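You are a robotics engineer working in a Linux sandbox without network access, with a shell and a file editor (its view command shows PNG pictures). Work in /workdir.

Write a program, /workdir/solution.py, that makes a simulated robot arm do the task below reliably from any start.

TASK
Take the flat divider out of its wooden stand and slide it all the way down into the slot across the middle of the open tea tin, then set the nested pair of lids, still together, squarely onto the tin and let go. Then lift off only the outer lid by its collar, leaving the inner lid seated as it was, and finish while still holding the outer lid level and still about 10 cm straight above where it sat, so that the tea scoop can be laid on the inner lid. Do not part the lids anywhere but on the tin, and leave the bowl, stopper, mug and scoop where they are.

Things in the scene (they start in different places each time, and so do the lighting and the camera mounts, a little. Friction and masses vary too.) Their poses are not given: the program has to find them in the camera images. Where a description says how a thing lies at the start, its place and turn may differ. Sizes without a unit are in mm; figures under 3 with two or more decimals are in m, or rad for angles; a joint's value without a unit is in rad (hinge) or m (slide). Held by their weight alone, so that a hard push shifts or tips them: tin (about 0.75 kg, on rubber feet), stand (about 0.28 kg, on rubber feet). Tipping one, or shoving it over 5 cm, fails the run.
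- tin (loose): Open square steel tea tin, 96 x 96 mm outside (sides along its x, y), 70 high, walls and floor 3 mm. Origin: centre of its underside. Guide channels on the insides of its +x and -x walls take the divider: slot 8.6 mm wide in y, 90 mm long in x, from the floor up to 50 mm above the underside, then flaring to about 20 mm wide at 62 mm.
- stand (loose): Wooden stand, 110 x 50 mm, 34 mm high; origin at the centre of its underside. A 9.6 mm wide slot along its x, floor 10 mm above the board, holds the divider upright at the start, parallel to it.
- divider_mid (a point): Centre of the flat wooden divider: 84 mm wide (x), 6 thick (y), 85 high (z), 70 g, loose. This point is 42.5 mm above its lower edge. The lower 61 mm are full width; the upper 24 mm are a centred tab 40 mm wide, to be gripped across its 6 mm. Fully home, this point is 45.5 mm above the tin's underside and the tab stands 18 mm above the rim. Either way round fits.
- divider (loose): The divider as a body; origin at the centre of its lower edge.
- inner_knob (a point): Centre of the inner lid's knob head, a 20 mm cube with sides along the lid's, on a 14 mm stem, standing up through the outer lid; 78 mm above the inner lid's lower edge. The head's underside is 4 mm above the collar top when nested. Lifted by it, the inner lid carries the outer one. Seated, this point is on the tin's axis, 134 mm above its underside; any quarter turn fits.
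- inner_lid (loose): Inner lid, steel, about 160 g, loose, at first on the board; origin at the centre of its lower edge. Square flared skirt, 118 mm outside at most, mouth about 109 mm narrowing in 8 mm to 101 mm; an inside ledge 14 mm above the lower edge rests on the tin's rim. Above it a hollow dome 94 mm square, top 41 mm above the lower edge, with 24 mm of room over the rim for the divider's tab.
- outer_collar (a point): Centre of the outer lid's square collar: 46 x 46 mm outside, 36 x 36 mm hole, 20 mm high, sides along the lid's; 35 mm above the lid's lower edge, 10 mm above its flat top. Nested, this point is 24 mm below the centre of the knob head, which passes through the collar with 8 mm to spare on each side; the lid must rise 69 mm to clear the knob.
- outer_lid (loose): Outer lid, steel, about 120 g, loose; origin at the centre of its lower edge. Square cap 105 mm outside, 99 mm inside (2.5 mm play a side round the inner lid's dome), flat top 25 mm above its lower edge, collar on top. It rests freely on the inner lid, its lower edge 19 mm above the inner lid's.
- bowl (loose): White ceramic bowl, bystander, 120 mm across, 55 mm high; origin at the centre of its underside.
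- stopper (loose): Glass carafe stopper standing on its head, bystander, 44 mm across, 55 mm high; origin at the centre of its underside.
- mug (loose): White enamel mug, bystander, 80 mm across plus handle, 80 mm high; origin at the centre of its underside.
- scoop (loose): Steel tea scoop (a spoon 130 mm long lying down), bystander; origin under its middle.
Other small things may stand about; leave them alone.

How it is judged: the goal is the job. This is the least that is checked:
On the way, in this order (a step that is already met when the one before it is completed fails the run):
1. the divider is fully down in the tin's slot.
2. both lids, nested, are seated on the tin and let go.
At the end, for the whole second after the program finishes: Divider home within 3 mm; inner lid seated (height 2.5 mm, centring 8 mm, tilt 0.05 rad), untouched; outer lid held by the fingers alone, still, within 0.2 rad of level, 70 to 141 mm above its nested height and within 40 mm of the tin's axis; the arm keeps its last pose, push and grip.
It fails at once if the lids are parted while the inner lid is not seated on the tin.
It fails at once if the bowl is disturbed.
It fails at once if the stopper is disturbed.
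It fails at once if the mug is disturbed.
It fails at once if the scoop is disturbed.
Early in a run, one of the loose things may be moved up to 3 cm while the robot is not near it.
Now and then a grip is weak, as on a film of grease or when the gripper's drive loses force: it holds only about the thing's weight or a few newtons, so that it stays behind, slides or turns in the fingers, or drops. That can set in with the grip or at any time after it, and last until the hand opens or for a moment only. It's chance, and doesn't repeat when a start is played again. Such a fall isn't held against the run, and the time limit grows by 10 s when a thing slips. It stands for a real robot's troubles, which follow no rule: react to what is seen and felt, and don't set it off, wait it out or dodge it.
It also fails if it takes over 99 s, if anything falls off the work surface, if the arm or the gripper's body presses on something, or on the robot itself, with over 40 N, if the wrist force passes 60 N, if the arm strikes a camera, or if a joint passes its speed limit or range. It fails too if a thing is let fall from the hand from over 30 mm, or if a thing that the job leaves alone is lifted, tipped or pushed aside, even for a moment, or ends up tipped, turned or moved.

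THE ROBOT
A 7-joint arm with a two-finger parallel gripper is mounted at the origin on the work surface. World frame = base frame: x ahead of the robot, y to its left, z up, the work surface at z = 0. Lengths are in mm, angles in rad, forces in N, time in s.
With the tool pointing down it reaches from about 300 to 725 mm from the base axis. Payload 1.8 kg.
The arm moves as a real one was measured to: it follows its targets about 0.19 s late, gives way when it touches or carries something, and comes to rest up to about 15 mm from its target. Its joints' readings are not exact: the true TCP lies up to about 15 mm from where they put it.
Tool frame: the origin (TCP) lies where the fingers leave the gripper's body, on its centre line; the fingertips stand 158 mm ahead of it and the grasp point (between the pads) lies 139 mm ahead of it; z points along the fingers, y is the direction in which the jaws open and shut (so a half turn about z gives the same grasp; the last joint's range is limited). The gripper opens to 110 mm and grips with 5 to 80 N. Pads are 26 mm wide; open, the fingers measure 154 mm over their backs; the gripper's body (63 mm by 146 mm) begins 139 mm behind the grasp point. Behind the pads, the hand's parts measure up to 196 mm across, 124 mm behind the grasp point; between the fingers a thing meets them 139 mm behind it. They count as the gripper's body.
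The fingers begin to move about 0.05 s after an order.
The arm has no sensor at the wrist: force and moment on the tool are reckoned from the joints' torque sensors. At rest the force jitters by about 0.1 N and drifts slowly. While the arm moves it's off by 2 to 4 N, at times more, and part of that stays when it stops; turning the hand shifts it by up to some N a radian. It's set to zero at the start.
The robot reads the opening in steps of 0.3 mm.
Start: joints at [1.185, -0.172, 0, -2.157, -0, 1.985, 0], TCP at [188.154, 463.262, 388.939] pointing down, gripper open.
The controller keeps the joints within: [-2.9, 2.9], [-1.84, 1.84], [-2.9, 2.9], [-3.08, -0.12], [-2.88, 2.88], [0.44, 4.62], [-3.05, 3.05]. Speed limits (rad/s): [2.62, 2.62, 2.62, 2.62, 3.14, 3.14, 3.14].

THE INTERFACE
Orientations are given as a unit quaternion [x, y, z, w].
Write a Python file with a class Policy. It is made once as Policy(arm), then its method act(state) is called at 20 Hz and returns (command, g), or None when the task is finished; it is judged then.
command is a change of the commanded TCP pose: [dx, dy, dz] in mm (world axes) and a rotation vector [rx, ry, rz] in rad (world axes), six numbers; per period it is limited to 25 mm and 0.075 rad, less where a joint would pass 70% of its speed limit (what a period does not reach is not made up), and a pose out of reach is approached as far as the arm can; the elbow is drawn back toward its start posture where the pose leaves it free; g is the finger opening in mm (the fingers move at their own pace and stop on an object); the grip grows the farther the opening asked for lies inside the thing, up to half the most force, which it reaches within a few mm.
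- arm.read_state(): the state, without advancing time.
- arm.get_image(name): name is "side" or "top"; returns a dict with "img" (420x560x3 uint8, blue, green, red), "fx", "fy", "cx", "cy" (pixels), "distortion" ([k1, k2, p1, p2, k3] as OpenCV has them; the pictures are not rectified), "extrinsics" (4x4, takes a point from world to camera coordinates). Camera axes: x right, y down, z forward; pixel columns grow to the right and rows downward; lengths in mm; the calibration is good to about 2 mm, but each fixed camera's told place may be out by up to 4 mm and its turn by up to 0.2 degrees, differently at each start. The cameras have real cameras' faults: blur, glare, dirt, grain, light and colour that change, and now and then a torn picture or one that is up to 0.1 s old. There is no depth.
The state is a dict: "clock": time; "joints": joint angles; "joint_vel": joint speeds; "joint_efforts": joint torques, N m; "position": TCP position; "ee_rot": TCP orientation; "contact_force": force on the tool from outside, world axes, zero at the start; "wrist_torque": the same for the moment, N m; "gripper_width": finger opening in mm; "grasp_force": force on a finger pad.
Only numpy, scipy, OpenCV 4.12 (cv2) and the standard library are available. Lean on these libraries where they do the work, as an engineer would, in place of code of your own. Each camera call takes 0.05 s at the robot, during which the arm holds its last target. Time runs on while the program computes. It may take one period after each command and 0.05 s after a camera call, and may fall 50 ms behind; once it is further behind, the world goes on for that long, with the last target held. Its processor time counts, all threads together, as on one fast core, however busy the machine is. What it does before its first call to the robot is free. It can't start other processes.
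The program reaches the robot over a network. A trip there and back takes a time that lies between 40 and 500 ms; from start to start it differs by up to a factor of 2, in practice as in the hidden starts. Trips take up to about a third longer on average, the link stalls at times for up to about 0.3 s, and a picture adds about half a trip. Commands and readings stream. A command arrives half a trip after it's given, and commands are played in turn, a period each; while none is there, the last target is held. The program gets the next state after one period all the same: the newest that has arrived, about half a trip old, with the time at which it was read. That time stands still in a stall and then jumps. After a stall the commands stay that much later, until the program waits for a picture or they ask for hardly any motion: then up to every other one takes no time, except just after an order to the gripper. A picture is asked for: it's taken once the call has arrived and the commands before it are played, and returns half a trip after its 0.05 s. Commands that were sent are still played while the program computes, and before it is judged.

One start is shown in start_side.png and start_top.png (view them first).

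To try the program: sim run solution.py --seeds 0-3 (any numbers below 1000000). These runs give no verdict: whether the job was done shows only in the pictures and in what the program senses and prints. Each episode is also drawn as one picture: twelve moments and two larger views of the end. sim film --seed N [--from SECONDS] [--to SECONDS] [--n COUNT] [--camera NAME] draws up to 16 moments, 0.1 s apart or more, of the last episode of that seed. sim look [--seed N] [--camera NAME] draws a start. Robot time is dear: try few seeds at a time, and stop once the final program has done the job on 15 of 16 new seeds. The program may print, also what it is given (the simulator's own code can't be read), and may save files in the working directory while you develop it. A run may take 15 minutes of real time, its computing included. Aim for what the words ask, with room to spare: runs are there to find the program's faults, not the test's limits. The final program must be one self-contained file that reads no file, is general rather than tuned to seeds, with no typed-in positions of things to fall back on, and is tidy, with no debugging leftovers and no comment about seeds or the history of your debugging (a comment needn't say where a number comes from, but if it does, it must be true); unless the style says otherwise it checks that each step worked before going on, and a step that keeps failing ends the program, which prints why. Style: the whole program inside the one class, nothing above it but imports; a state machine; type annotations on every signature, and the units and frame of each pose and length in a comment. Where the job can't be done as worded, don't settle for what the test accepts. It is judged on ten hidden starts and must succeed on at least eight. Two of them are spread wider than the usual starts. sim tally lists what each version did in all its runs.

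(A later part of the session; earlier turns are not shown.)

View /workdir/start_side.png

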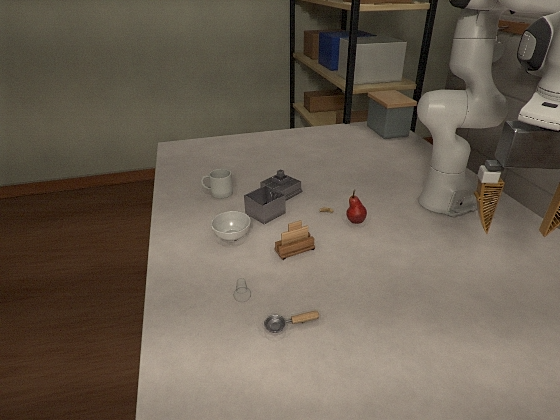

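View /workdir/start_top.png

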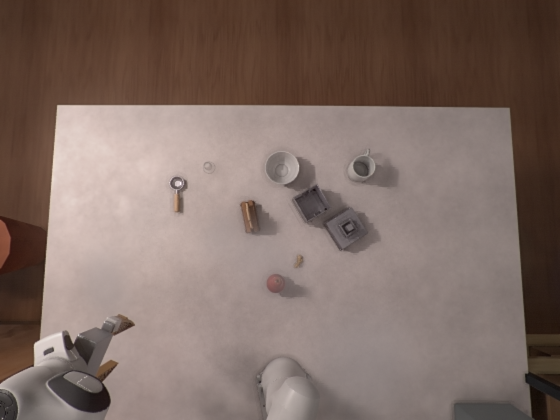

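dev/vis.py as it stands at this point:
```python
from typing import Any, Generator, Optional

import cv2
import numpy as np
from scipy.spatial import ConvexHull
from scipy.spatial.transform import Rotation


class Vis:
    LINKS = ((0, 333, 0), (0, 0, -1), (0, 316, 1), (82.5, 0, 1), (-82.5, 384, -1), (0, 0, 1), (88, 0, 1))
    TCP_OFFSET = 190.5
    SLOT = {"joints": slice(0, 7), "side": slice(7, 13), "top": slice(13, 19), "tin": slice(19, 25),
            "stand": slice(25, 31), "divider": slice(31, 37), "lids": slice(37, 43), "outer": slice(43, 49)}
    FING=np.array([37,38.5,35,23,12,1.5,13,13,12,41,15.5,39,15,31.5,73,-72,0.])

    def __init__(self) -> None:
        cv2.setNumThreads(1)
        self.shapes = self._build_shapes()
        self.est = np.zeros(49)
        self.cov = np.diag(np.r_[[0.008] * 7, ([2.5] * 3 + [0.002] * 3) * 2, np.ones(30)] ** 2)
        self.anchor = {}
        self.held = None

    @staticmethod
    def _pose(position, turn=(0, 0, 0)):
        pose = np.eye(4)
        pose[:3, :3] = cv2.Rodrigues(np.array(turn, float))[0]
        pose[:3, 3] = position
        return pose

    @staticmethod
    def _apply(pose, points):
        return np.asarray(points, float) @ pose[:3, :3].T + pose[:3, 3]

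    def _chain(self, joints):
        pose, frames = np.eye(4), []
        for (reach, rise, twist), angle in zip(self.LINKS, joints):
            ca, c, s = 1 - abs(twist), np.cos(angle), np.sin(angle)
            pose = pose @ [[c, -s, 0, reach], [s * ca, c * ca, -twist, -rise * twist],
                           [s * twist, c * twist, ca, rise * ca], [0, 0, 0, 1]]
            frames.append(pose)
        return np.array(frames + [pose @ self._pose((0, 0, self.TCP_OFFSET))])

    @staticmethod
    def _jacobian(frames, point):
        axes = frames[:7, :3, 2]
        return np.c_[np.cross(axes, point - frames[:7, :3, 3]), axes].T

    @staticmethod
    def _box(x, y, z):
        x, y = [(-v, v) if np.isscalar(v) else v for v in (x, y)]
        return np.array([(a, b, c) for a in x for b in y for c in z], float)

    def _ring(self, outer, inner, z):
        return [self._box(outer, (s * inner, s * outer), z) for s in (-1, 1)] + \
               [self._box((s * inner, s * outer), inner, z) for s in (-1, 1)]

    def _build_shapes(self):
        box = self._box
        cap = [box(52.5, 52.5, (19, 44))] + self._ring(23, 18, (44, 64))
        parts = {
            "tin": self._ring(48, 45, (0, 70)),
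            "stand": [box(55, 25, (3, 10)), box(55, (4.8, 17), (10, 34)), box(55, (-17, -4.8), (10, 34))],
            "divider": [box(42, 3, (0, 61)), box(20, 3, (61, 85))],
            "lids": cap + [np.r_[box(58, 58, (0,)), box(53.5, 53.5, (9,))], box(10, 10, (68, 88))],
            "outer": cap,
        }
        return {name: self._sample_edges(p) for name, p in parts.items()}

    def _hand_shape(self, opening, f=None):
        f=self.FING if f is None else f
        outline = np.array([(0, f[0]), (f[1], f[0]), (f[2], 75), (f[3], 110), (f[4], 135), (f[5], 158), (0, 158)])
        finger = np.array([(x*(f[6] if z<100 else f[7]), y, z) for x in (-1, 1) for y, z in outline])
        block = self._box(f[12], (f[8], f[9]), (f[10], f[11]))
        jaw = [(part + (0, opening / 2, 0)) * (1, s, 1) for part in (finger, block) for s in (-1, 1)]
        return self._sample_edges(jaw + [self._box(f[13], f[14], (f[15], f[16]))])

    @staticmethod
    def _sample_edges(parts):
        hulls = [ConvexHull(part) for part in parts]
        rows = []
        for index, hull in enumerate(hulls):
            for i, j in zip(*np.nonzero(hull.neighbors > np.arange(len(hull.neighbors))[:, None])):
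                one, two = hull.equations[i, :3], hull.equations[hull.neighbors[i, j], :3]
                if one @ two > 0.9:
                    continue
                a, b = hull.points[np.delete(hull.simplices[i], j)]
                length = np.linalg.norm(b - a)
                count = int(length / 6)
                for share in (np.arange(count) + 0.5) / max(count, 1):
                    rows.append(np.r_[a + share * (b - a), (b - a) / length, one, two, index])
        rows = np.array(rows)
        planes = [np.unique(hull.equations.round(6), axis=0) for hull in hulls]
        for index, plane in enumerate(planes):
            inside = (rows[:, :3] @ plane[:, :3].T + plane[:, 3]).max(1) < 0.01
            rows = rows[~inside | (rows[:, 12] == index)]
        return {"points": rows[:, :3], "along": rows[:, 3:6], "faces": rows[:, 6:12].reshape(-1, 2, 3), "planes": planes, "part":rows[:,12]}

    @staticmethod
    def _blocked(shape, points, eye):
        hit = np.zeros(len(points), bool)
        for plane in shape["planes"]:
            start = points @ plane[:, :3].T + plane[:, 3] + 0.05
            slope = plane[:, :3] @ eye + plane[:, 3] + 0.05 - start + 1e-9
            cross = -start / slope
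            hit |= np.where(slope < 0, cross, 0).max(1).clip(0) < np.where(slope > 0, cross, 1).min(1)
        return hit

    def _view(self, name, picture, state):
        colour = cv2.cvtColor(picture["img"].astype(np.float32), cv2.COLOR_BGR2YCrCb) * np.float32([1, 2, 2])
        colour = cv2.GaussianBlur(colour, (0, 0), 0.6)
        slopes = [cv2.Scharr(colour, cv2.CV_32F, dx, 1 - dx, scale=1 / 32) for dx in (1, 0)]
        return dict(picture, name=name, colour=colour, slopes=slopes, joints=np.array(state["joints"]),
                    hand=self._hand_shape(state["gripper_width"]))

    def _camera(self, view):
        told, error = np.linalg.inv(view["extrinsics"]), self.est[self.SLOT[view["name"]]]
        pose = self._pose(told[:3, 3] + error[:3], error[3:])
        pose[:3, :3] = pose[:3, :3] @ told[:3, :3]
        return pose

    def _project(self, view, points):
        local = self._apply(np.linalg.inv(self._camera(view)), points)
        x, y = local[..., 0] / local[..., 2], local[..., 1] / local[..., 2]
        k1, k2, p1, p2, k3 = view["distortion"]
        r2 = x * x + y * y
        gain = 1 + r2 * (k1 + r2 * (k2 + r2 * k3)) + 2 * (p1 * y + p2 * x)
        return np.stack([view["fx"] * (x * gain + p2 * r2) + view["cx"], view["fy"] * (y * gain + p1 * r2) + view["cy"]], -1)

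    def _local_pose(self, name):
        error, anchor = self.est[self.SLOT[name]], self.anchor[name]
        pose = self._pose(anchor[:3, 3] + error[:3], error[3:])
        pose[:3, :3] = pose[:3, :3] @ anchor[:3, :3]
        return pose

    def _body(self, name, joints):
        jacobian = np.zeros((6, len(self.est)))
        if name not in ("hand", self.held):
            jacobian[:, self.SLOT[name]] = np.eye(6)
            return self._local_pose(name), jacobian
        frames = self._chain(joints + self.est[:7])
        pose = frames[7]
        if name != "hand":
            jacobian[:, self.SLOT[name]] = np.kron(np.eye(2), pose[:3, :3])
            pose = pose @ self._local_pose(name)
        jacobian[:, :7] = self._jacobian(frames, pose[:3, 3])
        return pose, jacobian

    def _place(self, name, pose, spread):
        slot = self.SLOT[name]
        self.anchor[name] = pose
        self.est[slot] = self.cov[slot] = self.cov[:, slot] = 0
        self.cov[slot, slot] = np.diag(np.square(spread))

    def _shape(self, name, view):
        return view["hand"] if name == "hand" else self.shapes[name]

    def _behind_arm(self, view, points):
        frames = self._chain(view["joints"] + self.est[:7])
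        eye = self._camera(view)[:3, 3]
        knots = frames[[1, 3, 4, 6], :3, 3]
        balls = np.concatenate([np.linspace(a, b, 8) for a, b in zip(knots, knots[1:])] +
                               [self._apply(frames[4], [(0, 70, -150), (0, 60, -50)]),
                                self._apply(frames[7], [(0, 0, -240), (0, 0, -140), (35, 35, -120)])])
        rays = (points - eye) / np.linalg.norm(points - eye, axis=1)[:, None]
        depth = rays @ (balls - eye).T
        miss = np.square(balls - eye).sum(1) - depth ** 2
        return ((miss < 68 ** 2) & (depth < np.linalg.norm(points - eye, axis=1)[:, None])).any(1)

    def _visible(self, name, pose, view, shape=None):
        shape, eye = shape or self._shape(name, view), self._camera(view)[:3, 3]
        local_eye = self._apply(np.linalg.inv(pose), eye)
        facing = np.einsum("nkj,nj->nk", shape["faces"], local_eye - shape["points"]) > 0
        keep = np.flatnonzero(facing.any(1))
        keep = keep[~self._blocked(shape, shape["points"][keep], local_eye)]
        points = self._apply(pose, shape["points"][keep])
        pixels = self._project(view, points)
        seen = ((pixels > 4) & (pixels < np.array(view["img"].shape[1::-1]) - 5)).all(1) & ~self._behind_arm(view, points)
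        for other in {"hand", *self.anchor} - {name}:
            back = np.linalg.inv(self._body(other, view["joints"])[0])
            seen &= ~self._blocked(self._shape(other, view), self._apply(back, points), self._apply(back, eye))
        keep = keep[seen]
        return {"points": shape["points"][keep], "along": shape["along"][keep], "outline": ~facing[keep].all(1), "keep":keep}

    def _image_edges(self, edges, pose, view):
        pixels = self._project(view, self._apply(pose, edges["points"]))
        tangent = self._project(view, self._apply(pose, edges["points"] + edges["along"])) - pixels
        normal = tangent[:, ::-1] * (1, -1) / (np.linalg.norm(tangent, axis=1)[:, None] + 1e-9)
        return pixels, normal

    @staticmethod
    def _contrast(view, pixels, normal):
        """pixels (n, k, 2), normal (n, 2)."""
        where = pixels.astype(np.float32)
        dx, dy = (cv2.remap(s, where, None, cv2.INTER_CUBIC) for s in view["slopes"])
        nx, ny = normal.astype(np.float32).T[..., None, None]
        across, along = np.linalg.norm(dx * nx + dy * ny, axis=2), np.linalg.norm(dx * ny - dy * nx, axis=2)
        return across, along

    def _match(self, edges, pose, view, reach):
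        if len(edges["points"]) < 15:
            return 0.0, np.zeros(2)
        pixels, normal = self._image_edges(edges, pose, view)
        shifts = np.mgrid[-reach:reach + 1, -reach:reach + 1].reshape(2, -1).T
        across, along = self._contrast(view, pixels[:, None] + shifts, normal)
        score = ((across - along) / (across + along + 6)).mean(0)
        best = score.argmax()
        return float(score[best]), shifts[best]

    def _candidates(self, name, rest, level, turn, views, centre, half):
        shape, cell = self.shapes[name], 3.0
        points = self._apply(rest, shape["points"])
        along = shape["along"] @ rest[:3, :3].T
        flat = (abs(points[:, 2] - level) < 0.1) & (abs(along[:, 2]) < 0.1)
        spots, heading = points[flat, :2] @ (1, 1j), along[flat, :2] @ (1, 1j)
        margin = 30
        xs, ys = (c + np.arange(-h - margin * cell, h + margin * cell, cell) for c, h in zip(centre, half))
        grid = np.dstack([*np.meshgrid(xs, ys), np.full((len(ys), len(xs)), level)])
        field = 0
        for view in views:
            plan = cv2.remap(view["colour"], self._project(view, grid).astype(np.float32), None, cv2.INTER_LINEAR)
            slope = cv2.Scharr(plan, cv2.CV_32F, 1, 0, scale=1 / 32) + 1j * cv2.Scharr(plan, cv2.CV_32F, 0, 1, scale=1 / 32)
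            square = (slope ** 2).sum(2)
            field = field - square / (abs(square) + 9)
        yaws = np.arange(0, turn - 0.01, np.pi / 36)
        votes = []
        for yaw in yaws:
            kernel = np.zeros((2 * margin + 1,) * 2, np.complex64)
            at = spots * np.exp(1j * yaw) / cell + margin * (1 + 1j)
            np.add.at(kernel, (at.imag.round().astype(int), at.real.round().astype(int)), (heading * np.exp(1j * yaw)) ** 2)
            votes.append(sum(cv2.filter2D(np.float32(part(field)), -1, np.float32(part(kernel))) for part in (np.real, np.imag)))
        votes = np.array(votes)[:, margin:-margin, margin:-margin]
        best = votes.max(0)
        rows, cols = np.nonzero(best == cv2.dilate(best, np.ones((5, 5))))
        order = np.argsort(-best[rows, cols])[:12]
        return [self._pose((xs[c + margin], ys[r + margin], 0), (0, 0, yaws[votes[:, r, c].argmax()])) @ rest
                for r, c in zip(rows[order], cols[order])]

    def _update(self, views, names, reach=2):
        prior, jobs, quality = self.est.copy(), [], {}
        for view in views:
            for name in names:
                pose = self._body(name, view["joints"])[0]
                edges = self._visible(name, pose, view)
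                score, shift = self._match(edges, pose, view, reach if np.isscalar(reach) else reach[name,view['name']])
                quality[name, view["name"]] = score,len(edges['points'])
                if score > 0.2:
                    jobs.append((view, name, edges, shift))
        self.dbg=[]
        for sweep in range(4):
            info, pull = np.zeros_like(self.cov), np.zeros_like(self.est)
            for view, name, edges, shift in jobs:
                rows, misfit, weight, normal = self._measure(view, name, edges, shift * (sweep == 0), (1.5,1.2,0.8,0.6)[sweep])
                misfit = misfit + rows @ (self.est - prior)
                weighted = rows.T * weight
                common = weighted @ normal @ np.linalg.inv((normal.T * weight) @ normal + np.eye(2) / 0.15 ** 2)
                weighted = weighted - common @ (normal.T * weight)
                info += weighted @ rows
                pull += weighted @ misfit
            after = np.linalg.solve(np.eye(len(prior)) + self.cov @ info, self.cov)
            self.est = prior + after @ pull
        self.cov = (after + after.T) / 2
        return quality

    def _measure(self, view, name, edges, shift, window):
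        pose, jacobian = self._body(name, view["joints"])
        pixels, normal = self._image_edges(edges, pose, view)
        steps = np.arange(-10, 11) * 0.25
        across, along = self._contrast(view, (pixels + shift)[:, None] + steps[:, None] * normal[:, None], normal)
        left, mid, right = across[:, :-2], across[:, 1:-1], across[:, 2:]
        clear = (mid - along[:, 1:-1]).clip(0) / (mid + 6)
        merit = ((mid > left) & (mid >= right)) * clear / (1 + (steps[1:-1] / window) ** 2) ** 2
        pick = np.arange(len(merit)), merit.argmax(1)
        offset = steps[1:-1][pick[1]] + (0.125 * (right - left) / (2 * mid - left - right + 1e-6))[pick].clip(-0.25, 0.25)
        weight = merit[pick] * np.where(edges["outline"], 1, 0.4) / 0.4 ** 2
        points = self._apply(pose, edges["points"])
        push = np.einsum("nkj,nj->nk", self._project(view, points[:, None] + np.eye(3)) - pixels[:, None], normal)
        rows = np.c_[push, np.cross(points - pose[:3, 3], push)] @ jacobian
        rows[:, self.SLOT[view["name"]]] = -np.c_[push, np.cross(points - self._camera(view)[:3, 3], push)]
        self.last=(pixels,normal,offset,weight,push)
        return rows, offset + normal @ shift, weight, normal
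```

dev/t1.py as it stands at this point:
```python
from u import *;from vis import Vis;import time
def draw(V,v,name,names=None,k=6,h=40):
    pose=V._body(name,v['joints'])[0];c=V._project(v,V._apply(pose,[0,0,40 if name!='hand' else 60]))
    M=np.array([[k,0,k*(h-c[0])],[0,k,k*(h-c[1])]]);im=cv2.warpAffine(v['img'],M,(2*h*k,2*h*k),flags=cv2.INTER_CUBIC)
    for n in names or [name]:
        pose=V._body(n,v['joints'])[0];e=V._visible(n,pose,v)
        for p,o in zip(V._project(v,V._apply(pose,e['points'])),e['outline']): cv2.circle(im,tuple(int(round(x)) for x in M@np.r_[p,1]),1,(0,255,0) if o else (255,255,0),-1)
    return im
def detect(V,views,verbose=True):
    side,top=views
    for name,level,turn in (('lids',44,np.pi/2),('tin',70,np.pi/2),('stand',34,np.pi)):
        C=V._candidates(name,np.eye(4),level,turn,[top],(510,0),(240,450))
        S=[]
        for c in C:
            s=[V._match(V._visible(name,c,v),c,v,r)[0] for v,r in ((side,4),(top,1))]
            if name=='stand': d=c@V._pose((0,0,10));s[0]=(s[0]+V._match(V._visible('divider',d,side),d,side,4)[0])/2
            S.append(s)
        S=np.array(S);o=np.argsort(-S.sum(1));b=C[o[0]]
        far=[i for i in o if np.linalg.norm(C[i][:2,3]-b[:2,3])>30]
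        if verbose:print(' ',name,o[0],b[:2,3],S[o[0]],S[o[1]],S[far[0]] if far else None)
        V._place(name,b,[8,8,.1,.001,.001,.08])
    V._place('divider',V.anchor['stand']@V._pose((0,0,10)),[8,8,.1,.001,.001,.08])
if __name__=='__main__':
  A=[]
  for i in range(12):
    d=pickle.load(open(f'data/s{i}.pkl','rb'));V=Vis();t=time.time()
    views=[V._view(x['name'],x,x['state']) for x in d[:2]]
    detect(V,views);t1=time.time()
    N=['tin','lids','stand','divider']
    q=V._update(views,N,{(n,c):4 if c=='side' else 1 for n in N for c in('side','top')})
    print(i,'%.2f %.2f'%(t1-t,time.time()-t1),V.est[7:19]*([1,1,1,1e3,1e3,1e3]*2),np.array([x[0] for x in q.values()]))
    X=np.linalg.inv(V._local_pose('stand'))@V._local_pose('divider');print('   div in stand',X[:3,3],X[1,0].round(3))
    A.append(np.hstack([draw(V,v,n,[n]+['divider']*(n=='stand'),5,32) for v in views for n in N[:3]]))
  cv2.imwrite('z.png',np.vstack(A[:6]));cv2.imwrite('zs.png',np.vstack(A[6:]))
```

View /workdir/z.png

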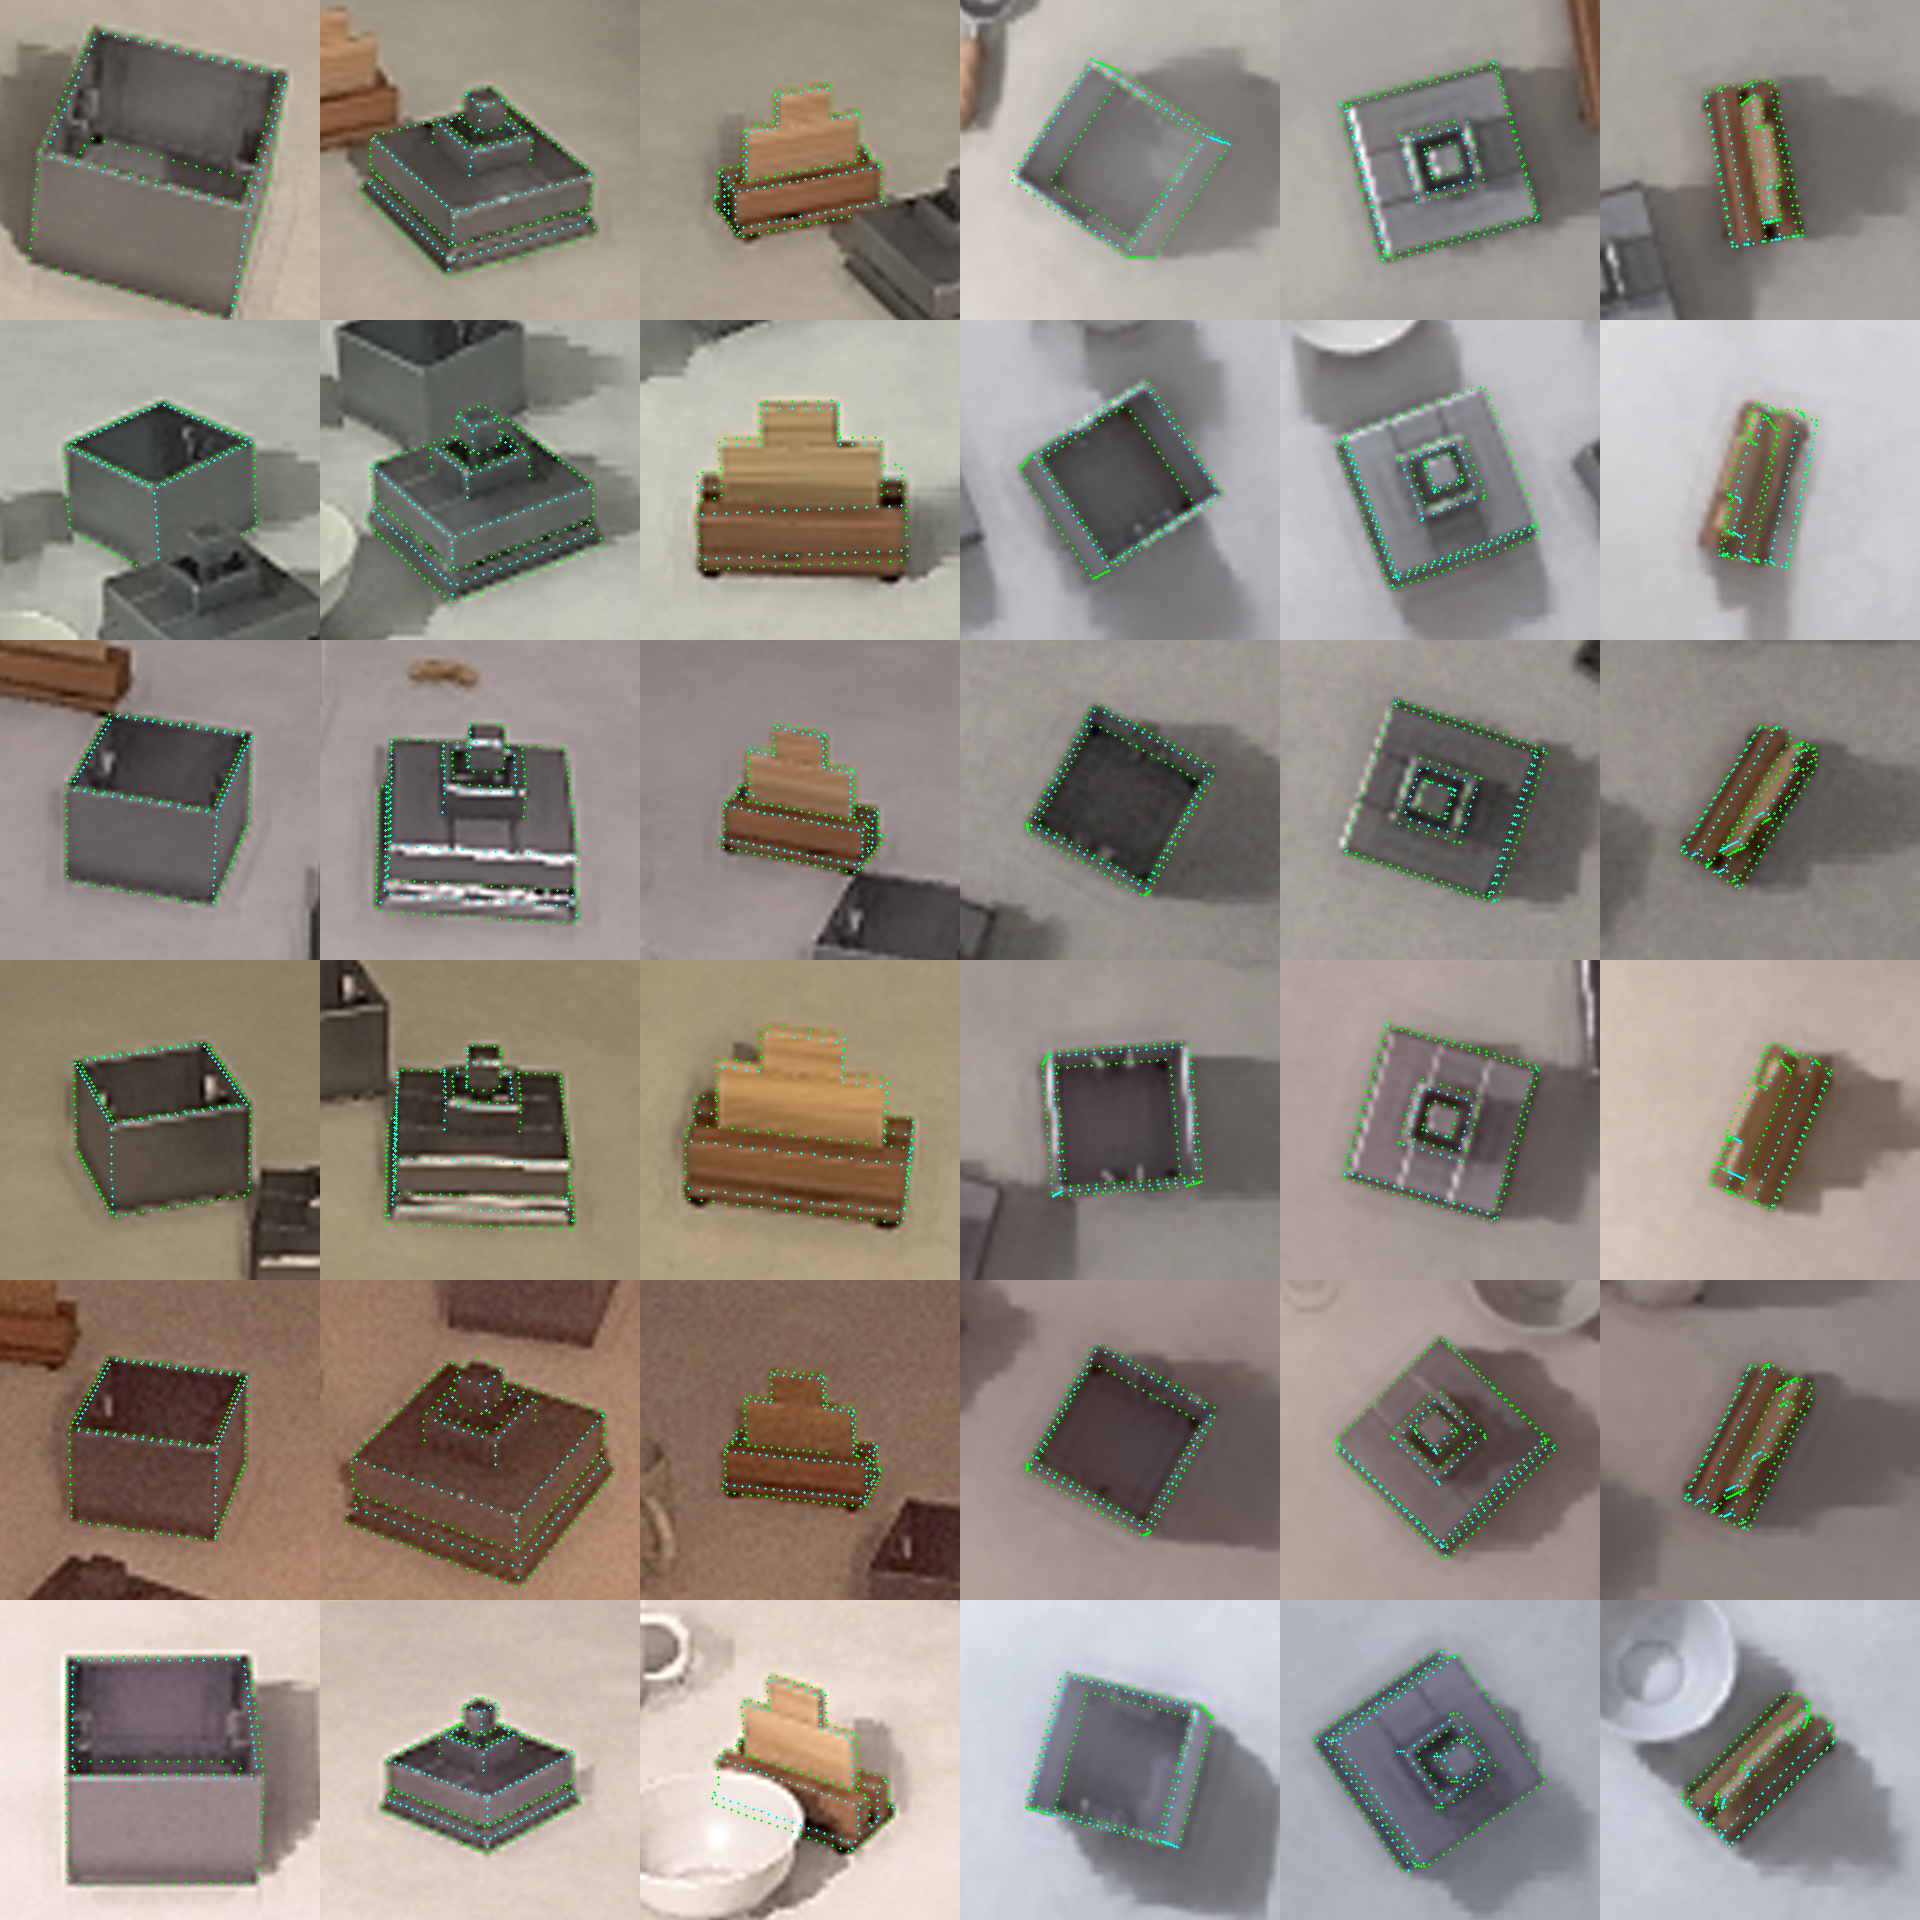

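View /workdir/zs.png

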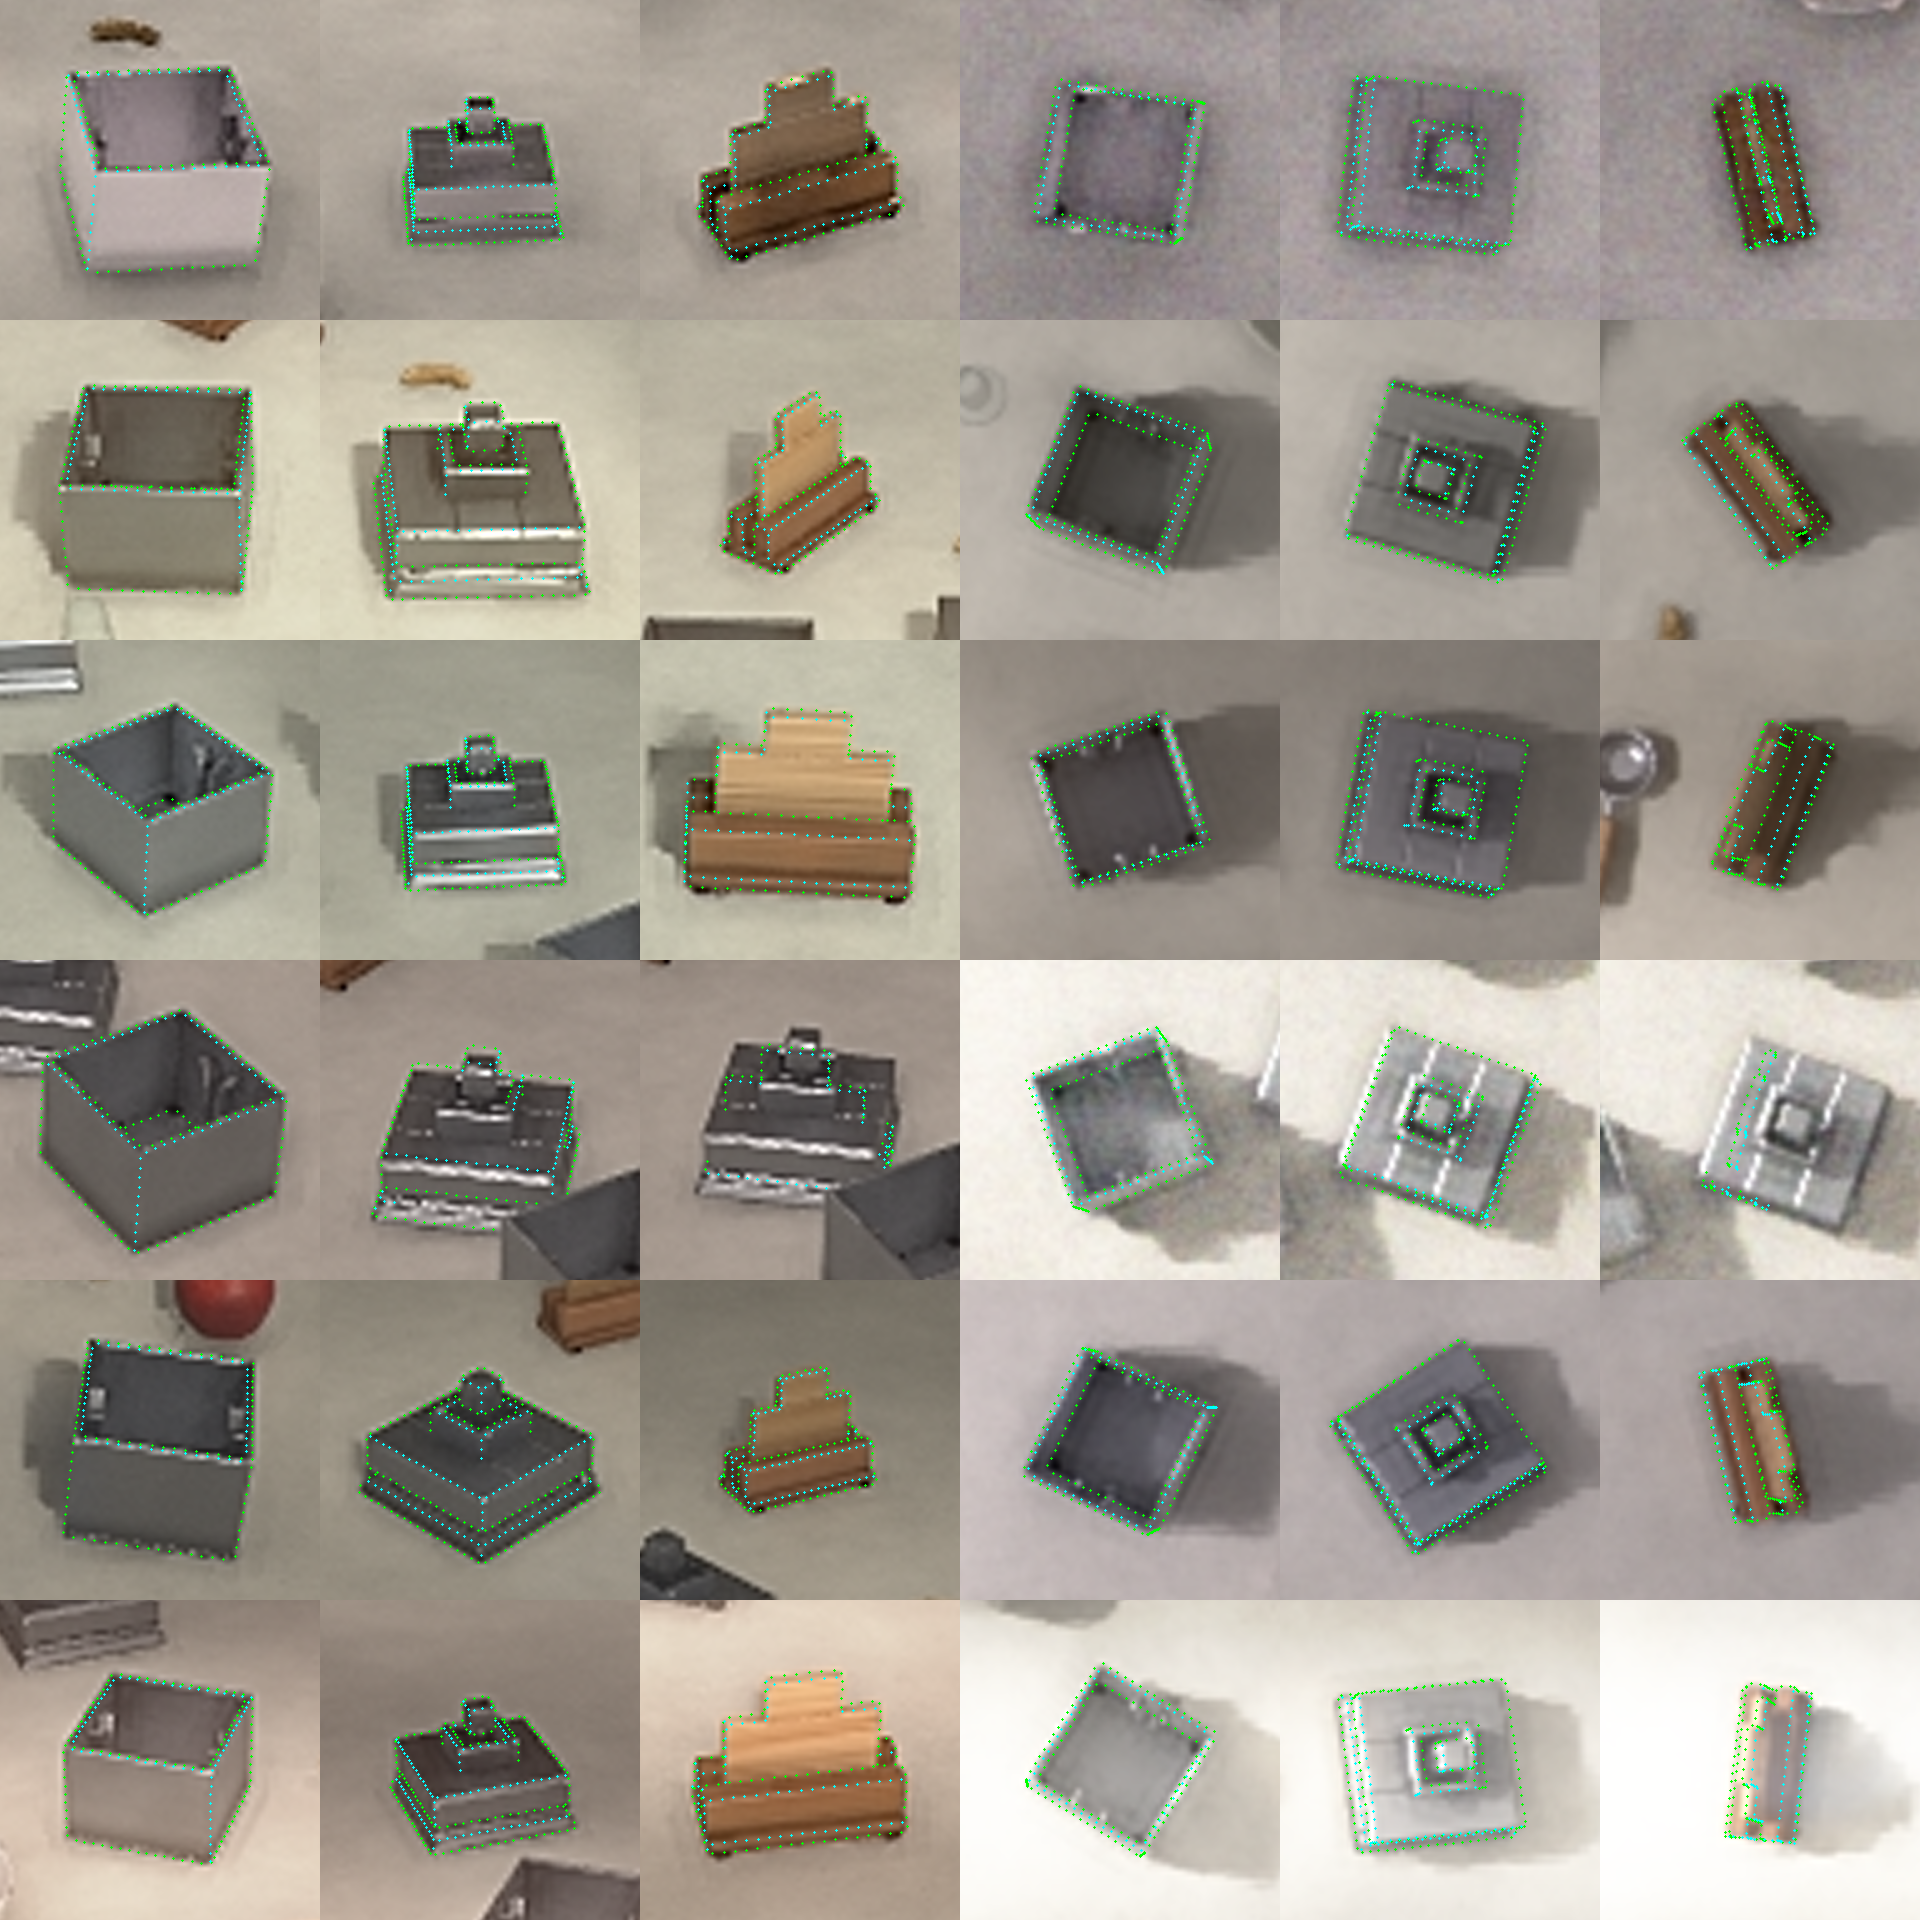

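```bash
cd /workdir; python3 - <<'E'
import re
s=open('dev/vis.py').read()
def rep(a,b):
    global s
    assert a in s,a
    s=s.replace(a,b)
def meth(name,new):
    global s
    m=re.search(r'(    @staticmethod\n)?    def %s\(.*?(?=\n    @|\n    def |\Z)'%name,s,re.S); s=s[:m.start()]+new.strip('\n')+'\n'+s[m.end():]
rep('''(10, 34))],
''','''(10, 34)),
                      box(42, 3, (10, 71)), box(20, 3, (71, 95))],
''')
rep('"tin": self._ring(48, 45, (0, 70)),','"tin": self._ring(48, 45, (0, 70)) + [box(45, 45, (0, 3))],')
meth('_view','''
    def _view(self, name, picture, state):
        image = cv2.GaussianBlur(picture["img"].astype(np.float32), (0, 0), 0.6)
        colour = cv2.cvtColor(image, cv2.COLOR_BGR2YCrCb) * np.float32([1, 2, 2])
        warmth = 100 * np.log((image[..., 2] + 10) / (image[..., 0] + 10))
        return dict(picture, name=name, colour=colour, warmth=warmth, joints=np.array(state["joints"]),
                    slopes=[cv2.Scharr(colour, cv2.CV_32F, dx, 1 - dx, scale=1 / 32) for dx in (1, 0)],
                    hand=self._hand_shape(state["gripper_width"]))
''')
meth('_blocked','''
    @staticmethod
    def _blocked(shape, points, eye):
        planes = shape["planes"]
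        start = points @ planes[:, :3].T + planes[:, 3] + 0.05
        slope = planes[:, :3] @ eye + planes[:, 3] + 0.05 - start + 1e-9
        cross = -start / slope
        enter = np.maximum.reduceat(np.where(slope < 0, cross, 0), shape["parts"], axis=1).clip(0)
        return (enter < np.minimum.reduceat(np.where(slope > 0, cross, 1), shape["parts"], axis=1)).any(1)
''')
rep('''"planes": planes, "part":rows[:,12]}''','''"planes": np.concatenate(planes),
                "parts": np.cumsum([0] + [len(plane) for plane in planes[:-1]])}''')
meth('_visible','''
    def _in_sight(self, view, points, owner):
        eye, pixels = self._camera(view)[:3, 3], self._project(view, points)
        seen = ((pixels > 4) & (pixels < np.array(view["img"].shape[1::-1]) - 5)).all(1) & ~self._behind_arm(view, points)
        for other in {"hand", *self.anchor} - {owner}:
            back = np.linalg.inv(self._body(other, view["joints"])[0])
            seen &= ~self._blocked(self._shape(other, view), self._apply(back, points), self._apply(back, eye))
        return seen

    def _visible(self, name, pose, view, shape=None):
        shape = shape or self._shape(name, view)
        eye = self._apply(np.linalg.inv(pose), self._camera(view)[:3, 3])
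        facing = np.einsum("nkj,nj->nk", shape["faces"], eye - shape["points"]) > 0
        keep = np.flatnonzero(facing.any(1))
        keep = keep[~self._blocked(shape, shape["points"][keep], eye)]
        keep = keep[self._in_sight(view, self._apply(pose, shape["points"][keep]), name)]
        points, along = shape["points"][keep], shape["along"][keep]
        rays = (points - eye) / np.linalg.norm(points - eye, axis=1)[:, None]
        across = np.cross(rays, along)
        slant = np.linalg.norm(across, axis=1)
        sense = np.sign(np.einsum("nkj,nj->n", shape["faces"][keep], across))[:, None]
        beside = points + 300 * rays + 0.5 * sense * across / slant[:, None]
        outline = ~facing[keep].all(1) & ~self._blocked(shape, beside, eye)
        return {"points": points, "along": along * sense, "outline": outline, "slant": slant, "keep": keep}
''')
meth('_contrast','''
    @staticmethod
    def _contrast(view, pixels, normal, smooth=cv2.INTER_LINEAR):
        dx, dy = (cv2.remap(slope, pixels.astype(np.float32), None, smooth) for slope in view["slopes"])
        nx, ny = normal.astype(np.float32).T[..., None, None]
        return [np.sqrt(np.einsum("nkc,nkc->nk", g, g)) for g in (dx * nx + dy * ny, dx * ny - dy * nx)]
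''')
meth('_match','''
    def _match(self, name, edges, pose, view, reach):
        weight = edges["slant"] * np.where(edges["outline"], 1, 0.3)
        if weight.sum() < 12:
            return 0.0, np.zeros(2)
        pixels, normal = self._image_edges(edges, pose, view)
        shifts = np.mgrid[-reach:reach + 1, -reach:reach + 1].reshape(2, -1).T
        across, along = self._contrast(view, pixels[:, None] + shifts, normal)
        merit = (across - along) / (across + along + 6)
        if name in self.WOODEN:
            inner, outer = (cv2.remap(view["warmth"], np.float32((pixels + step * normal)[:, None] + shifts), None, cv2.INTER_LINEAR)
                            for step in (-1.5, 1.5))
            rise = (inner - outer) * edges["outline"][:, None]
            merit = 0.6 * merit + 0.6 * rise / (abs(rise) + 10)
        score = weight @ merit / weight.sum()
        return float(score.max()), shifts[score.argmax()]
''')
rep("    FING=","    WOODEN = ('stand','divider','hand')\n    FING=")
rep("self._match(edges,","self._match(name, edges,")
rep("* normal[:, None], normal)","* normal[:, None], normal, cv2.INTER_CUBIC)")
rep('np.where(edges["outline"], 1, 0.4) / 0.4 ** 2','edges["slant"] / 0.4 ** 2')
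rep("jobs.append((view, name, edges, shift))",'jobs.append((view, name, {key: value[edges["outline"]] for key, value in edges.items()}, shift))')
rep("self.shapes[name], 3.0","self.shapes[name], 4.0")
rep("margin = 30","margin = int(abs(spots).max() / cell) + 2")
rep('cv2.remap(view["colour"], self','cv2.remap(view["warmth" if name in self.WOODEN else "colour"], self')
rep("(slope ** 2).sum(2)","np.atleast_3d(slope ** 2).sum(2)")
rep("[:12]","[:8]")
s+='''
    def _channel_evidence(self, view):
        """Texture along the tin's x walls over that along its y walls, as a log ratio."""
        pose = self._local_pose("tin")
        eye = self._apply(np.linalg.inv(pose), self._camera(view)[:3, 3])
        spots = np.array([(s * x, y, z) for s in (-1, 1) for x in (38, 41) for y in range(-14, 15, 2) for z in (54, 61)], float)
        texture = []
        for order in ([0, 1, 2], [1, 0, 2]):
            points, along = spots[:, order], np.array([0, 1, 0])[order]
            seen = ~self._blocked(self.shapes["tin"], points - (0, 0, 5), eye) & self._in_sight(view, self._apply(pose, points), "tin")
            if seen.sum() < 20:
                return 0.0
            pixels, normal = self._image_edges({"points": points[seen], "along": along}, pose, view)
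            texture.append(np.sqrt(np.square(self._contrast(view, pixels[:, None], normal)[1]).mean()))
        return float(np.log(texture[0] / texture[1]))
'''
open('dev/vis.py','w').write(s)
s=open('dev/t1.py').read()
rep("('stand',34","('stand',10")
rep("V._match(V._visible(name","V._match(name,V._visible(name")
s=re.sub(r"            if name=='stand'.*\n","",s);s=re.sub(r"    V._place\('divider'.*\n","",s);s=re.sub(r"    X=np.linalg.inv.*\n","    P=V._local_pose('tin');print('   chan',np.arctan2(P[1,0],P[0,0]).round(2),np.array([V._channel_evidence(V._view(x['name'],x,x['state'])) for x in d]))\n",s)
rep(",'divider']","]");rep("+['divider']*(n=='stand')","")
open('dev/t1.py','w').write(s)
E
export OMP_NUM_THREADS=1 OPENBLAS_NUM_THREADS=1;  python3 -m cProfile -o p.out dev/t1.py; python3 -c "
import pstats;pstats.Stats('p.out').sort_stats('tottime').print_stats(10)"
```

```text
  lids 0 [446. -54.] [0.46 0.41] [0.2  0.26] [0.2  0.26]
  tin 1 [510. 342.] [0.58 0.42] [0.21 0.46] [0.21 0.46]
  stand 5 [450. -82.] [0.16 0.2 ] [0.11 0.18] [0.11 0.18]
0 3.32 0.09 [ 2.05  1.2   2.26  0.14 -0.51  0.1  -1.41 -1.32  2.21 -0.87  0.74  0.89] [0.58 0.45 0.16 0.42 0.41 0.2 ]
   chan 0.99 [-2.36 -0.26 -2.33 -0.26 -2.34 -0.27]
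  lids 0 [582. -54.] [0.39 0.44] [0.28 0.2 ] [0.17 0.24]
  tin 0 [ 590. -214.] [0.59 0.44] [0.53 0.4 ] [0.28 0.37]
  stand 2 [598. 174.] [0.1  0.18] [0.04 0.19] [0.04 0.19]
1 3.31 0.11 [-1.67  2.95  1.52 -0.43  0.56 -1.48  1.19 -2.07  0.58 -2.12 -0.92 -0.15] [0.59 0.39 0.1  0.44 0.44 0.18]
   chan 0.52 [2.16 1.84 2.12 1.81 2.25 1.88]
  lids 0 [442. 126.] [0.45 0.43] [0.26 0.28] [0.26 0.28]
  tin 0 [558. -18.] [0.63 0.52] [0.22 0.32] [0.22 0.32]
  stand 1 [ 570. -290.] [0.12 0.17] [0.   0.17] [0.   0.17]
2 3.44 0.13 [-0.93 -1.75  2.07 -1.6   0.87  0.03  0.47  1.34  1.31  1.02 -0.13 -0.2 ] [0.63 0.45 0.12 0.52 0.43 0.17]
   chan 1.08 [-2.02 -1.37 -1.99 -1.21 -2.04 -1.36]
  lids 1 [466.   2.] [0.44 0.36] [0.32 0.26] [0.21 0.25]
  tin 1 [ 554. -138.] [0.6  0.48] [0.49 0.37] [0.17 0.4 ]
  stand 1 [586. 222.] [0.15 0.16] [0.1  0.13] [0.1  0.13]
3 3.22 0.10 [ 0.99  0.39  0.25 -1.02 -0.1   0.46 -0.38 -0.27 -0.24  0.09  0.42  0.08] [0.6  0.44 0.15 0.48 0.36 0.16]
   chan 0.1 [3.42 1.84 3.52 1.84 3.21 1.84]
  lids 0 [618. 114.] [0.43 0.38] [0.22 0.29] [0.22 0.29]
  tin 0 [538. -74.] [0.6  0.51] [0.25 0.34] [0.25 0.34]
  stand 5 [578. -18.] [0.13 0.21] [0.08 0.17] [0.08 0.17]
4 3.32 0.09 [-1.36  1.54  3.14 -0.81  0.51 -0.87  0.42 -0.95  1.24 -0.41 -0.28 -0.28] [0.6  0.43 0.13 0.52 0.38 0.21]
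   chan 1.07 [-1.61 -0.78 -1.8  -0.69 -1.6  -0.77]
  lids 1 [ 422. -342.] [0.47 0.39] [0.47 0.33] [0.28 0.3 ]
  tin 0 [558. 254.] [0.73 0.53] [0.34 0.28] [0.34 0.28]
  stand 1 [670. -10.] [0.09 0.22] [0.11 0.15] [0.11 0.15]
5 3.64 0.14 [ 0.41  1.58  1.75 -0.66  0.23 -1.07  0.26 -0.59  0.53 -0.63 -0.02  1.02] [0.73 0.47 0.09 0.53 0.39 0.22]
   chan 1.31 [-2.6  -0.33 -2.53 -0.35 -2.39 -0.35]
  lids 0 [ 566. -330.] [0.47 0.33] [0.46 0.25] [0.23 0.18]
  tin 0 [442. 126.] [0.48 0.29] [0.22 0.33] [0.22 0.33]
  stand 2 [638.  22.] [0.11 0.19] [0.1 0.1] [0.1 0.1]
6 3.51 0.10 [ 0.16 -2.88  2.06  1.28  1.32  1.48  0.21  2.59  0.88  1.6  -0.34 -0.68] [0.48 0.47 0.11 0.29 0.33 0.19]
   chan 1.43 [-1.61 -0.92 -1.63 -0.9  -1.61 -0.74]
  lids 0 [426. 114.] [0.53 0.43] [0.26 0.33] [0.26 0.33]
  tin 0 [614. 122.] [0.65 0.5 ] [0.22 0.41] [0.22 0.41]
  stand 1 [ 542. -154.] [0.1 0.2] [0.09 0.2 ] [0.09 0.2 ]
7 3.30 0.10 [-1.37 -0.13  0.48 -0.44  0.53 -0.25  0.62  0.66  2.98  0.11 -0.17 -0.47] [0.65 0.53 0.1  0.5  0.43 0.2 ]
   chan 1.24 [-2.15 -1.04 -2.15 -1.05 -2.18 -1.06]
  lids 1 [ 522. -238.] [0.43 0.39] [0.24 0.27] [0.24 0.27]
  tin 0 [482.  30.] [0.63 0.54] [0.36 0.3 ] [0.36 0.3 ]
  stand 2 [530. 286.] [0.12 0.19] [0.08 0.17] [0.08 0.17]
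8 3.31 0.12 [ 0.63  0.08 -0.7   1.38 -0.3  -0.02 -0.56  0.37  1.63  0.01  0.43  0.41] [0.63 0.43 0.12 0.54 0.39 0.19]
   chan 0.35 [2.23 1.95 2.12 1.98 2.17 1.91]
  lids 0 [594.   6.] [0.33 0.39] [0.26 0.26] [0.26 0.26]
  tin 0 [550. 174.] [0.61 0.47] [0.15 0.38] [0.15 0.38]
  stand 2 [ 658. -334.] [0.09 0.18] [0.08 0.18] [0.08 0.18]
9 3.38 0.10 [ 1.19  1.01  4.63 -2.74  0.56  0.3  -0.93 -0.68  2.08 -0.95  0.64  0.17] [0.61 0.38 0.09 0.47 0.39 0.18]
   chan 0.34 [2.61 0.11 2.91 0.18 2.61 0.09]
  lids 0 [594. -46.] [0.48 0.44] [0.46 0.24] [0.2  0.35]
  tin 0 [430. 178.] [0.54 0.48] [0.35 0.38] [0.35 0.38]
  stand 2 [ 458. -302.] [0.08 0.19] [0.05 0.19] [0.05 0.19]
10 3.49 0.15 [ 1.07  0.03  2.29 -1.57  0.28  0.28 -0.93 -0.07  1.13 -0.24  0.24  0.4 ] [0.54 0.48 0.08 0.48 0.44 0.19]
   chan 1.15 [-3.35 -0.59 -3.68 -0.6  -3.67 -0.59]
  lids 0 [ 538. -306.] [0.4  0.44] [0.23 0.31] [0.23 0.31]
  tin 0 [538. -38.] [0.62 0.51] [0.31 0.38] [0.31 0.38]
  stand 1 [538. 270.] [0.03 0.16] [0.05 0.06] [0.05 0.06]
11 3.78 0.12 [-2.07  0.02  0.53  0.38  1.1  -1.16  1.73 -0.13 -0.64  0.41 -1.32 -0.13] [0.62 0.4  0.03 0.51 0.44 0.16]
   chan 1.0 [-2.29 -0.97 -2.44 -0.99 -2.25 -0.96]
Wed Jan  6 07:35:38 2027    p.out

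         5169857 function calls (5154585 primitive calls) in 53.314 seconds

   Ordered by: internal time
   List reduced from 2238 to 10 due to restriction <10>

   ncalls  tottime  percall  cumtime  percall filename:lineno(function)
     1728   33.605    0.019   33.605    0.019 {filter2D}
      156    1.520    0.010    5.930    0.038 /workdir/dev/vis.py:80(_sample_edges)
   700283    0.903    0.000    0.903    0.000 {built-in method numpy.array}
     3600    0.747    0.000    1.506    0.000 /workdir/dev/vis.py:102(_blocked)
     7200    0.606    0.000    0.606    0.000 {method 'reduceat' of 'numpy.ufunc' objects}
     2452    0.598    0.000    0.598    0.000 {remap}
       96    0.559    0.006    5.427    0.057 /workdir/dev/vis.py:111(_view)
        2    0.555    0.277    0.555    0.277 {imwrite}
     9616    0.494    0.000    0.494    0.000 {Rodrigues}
```

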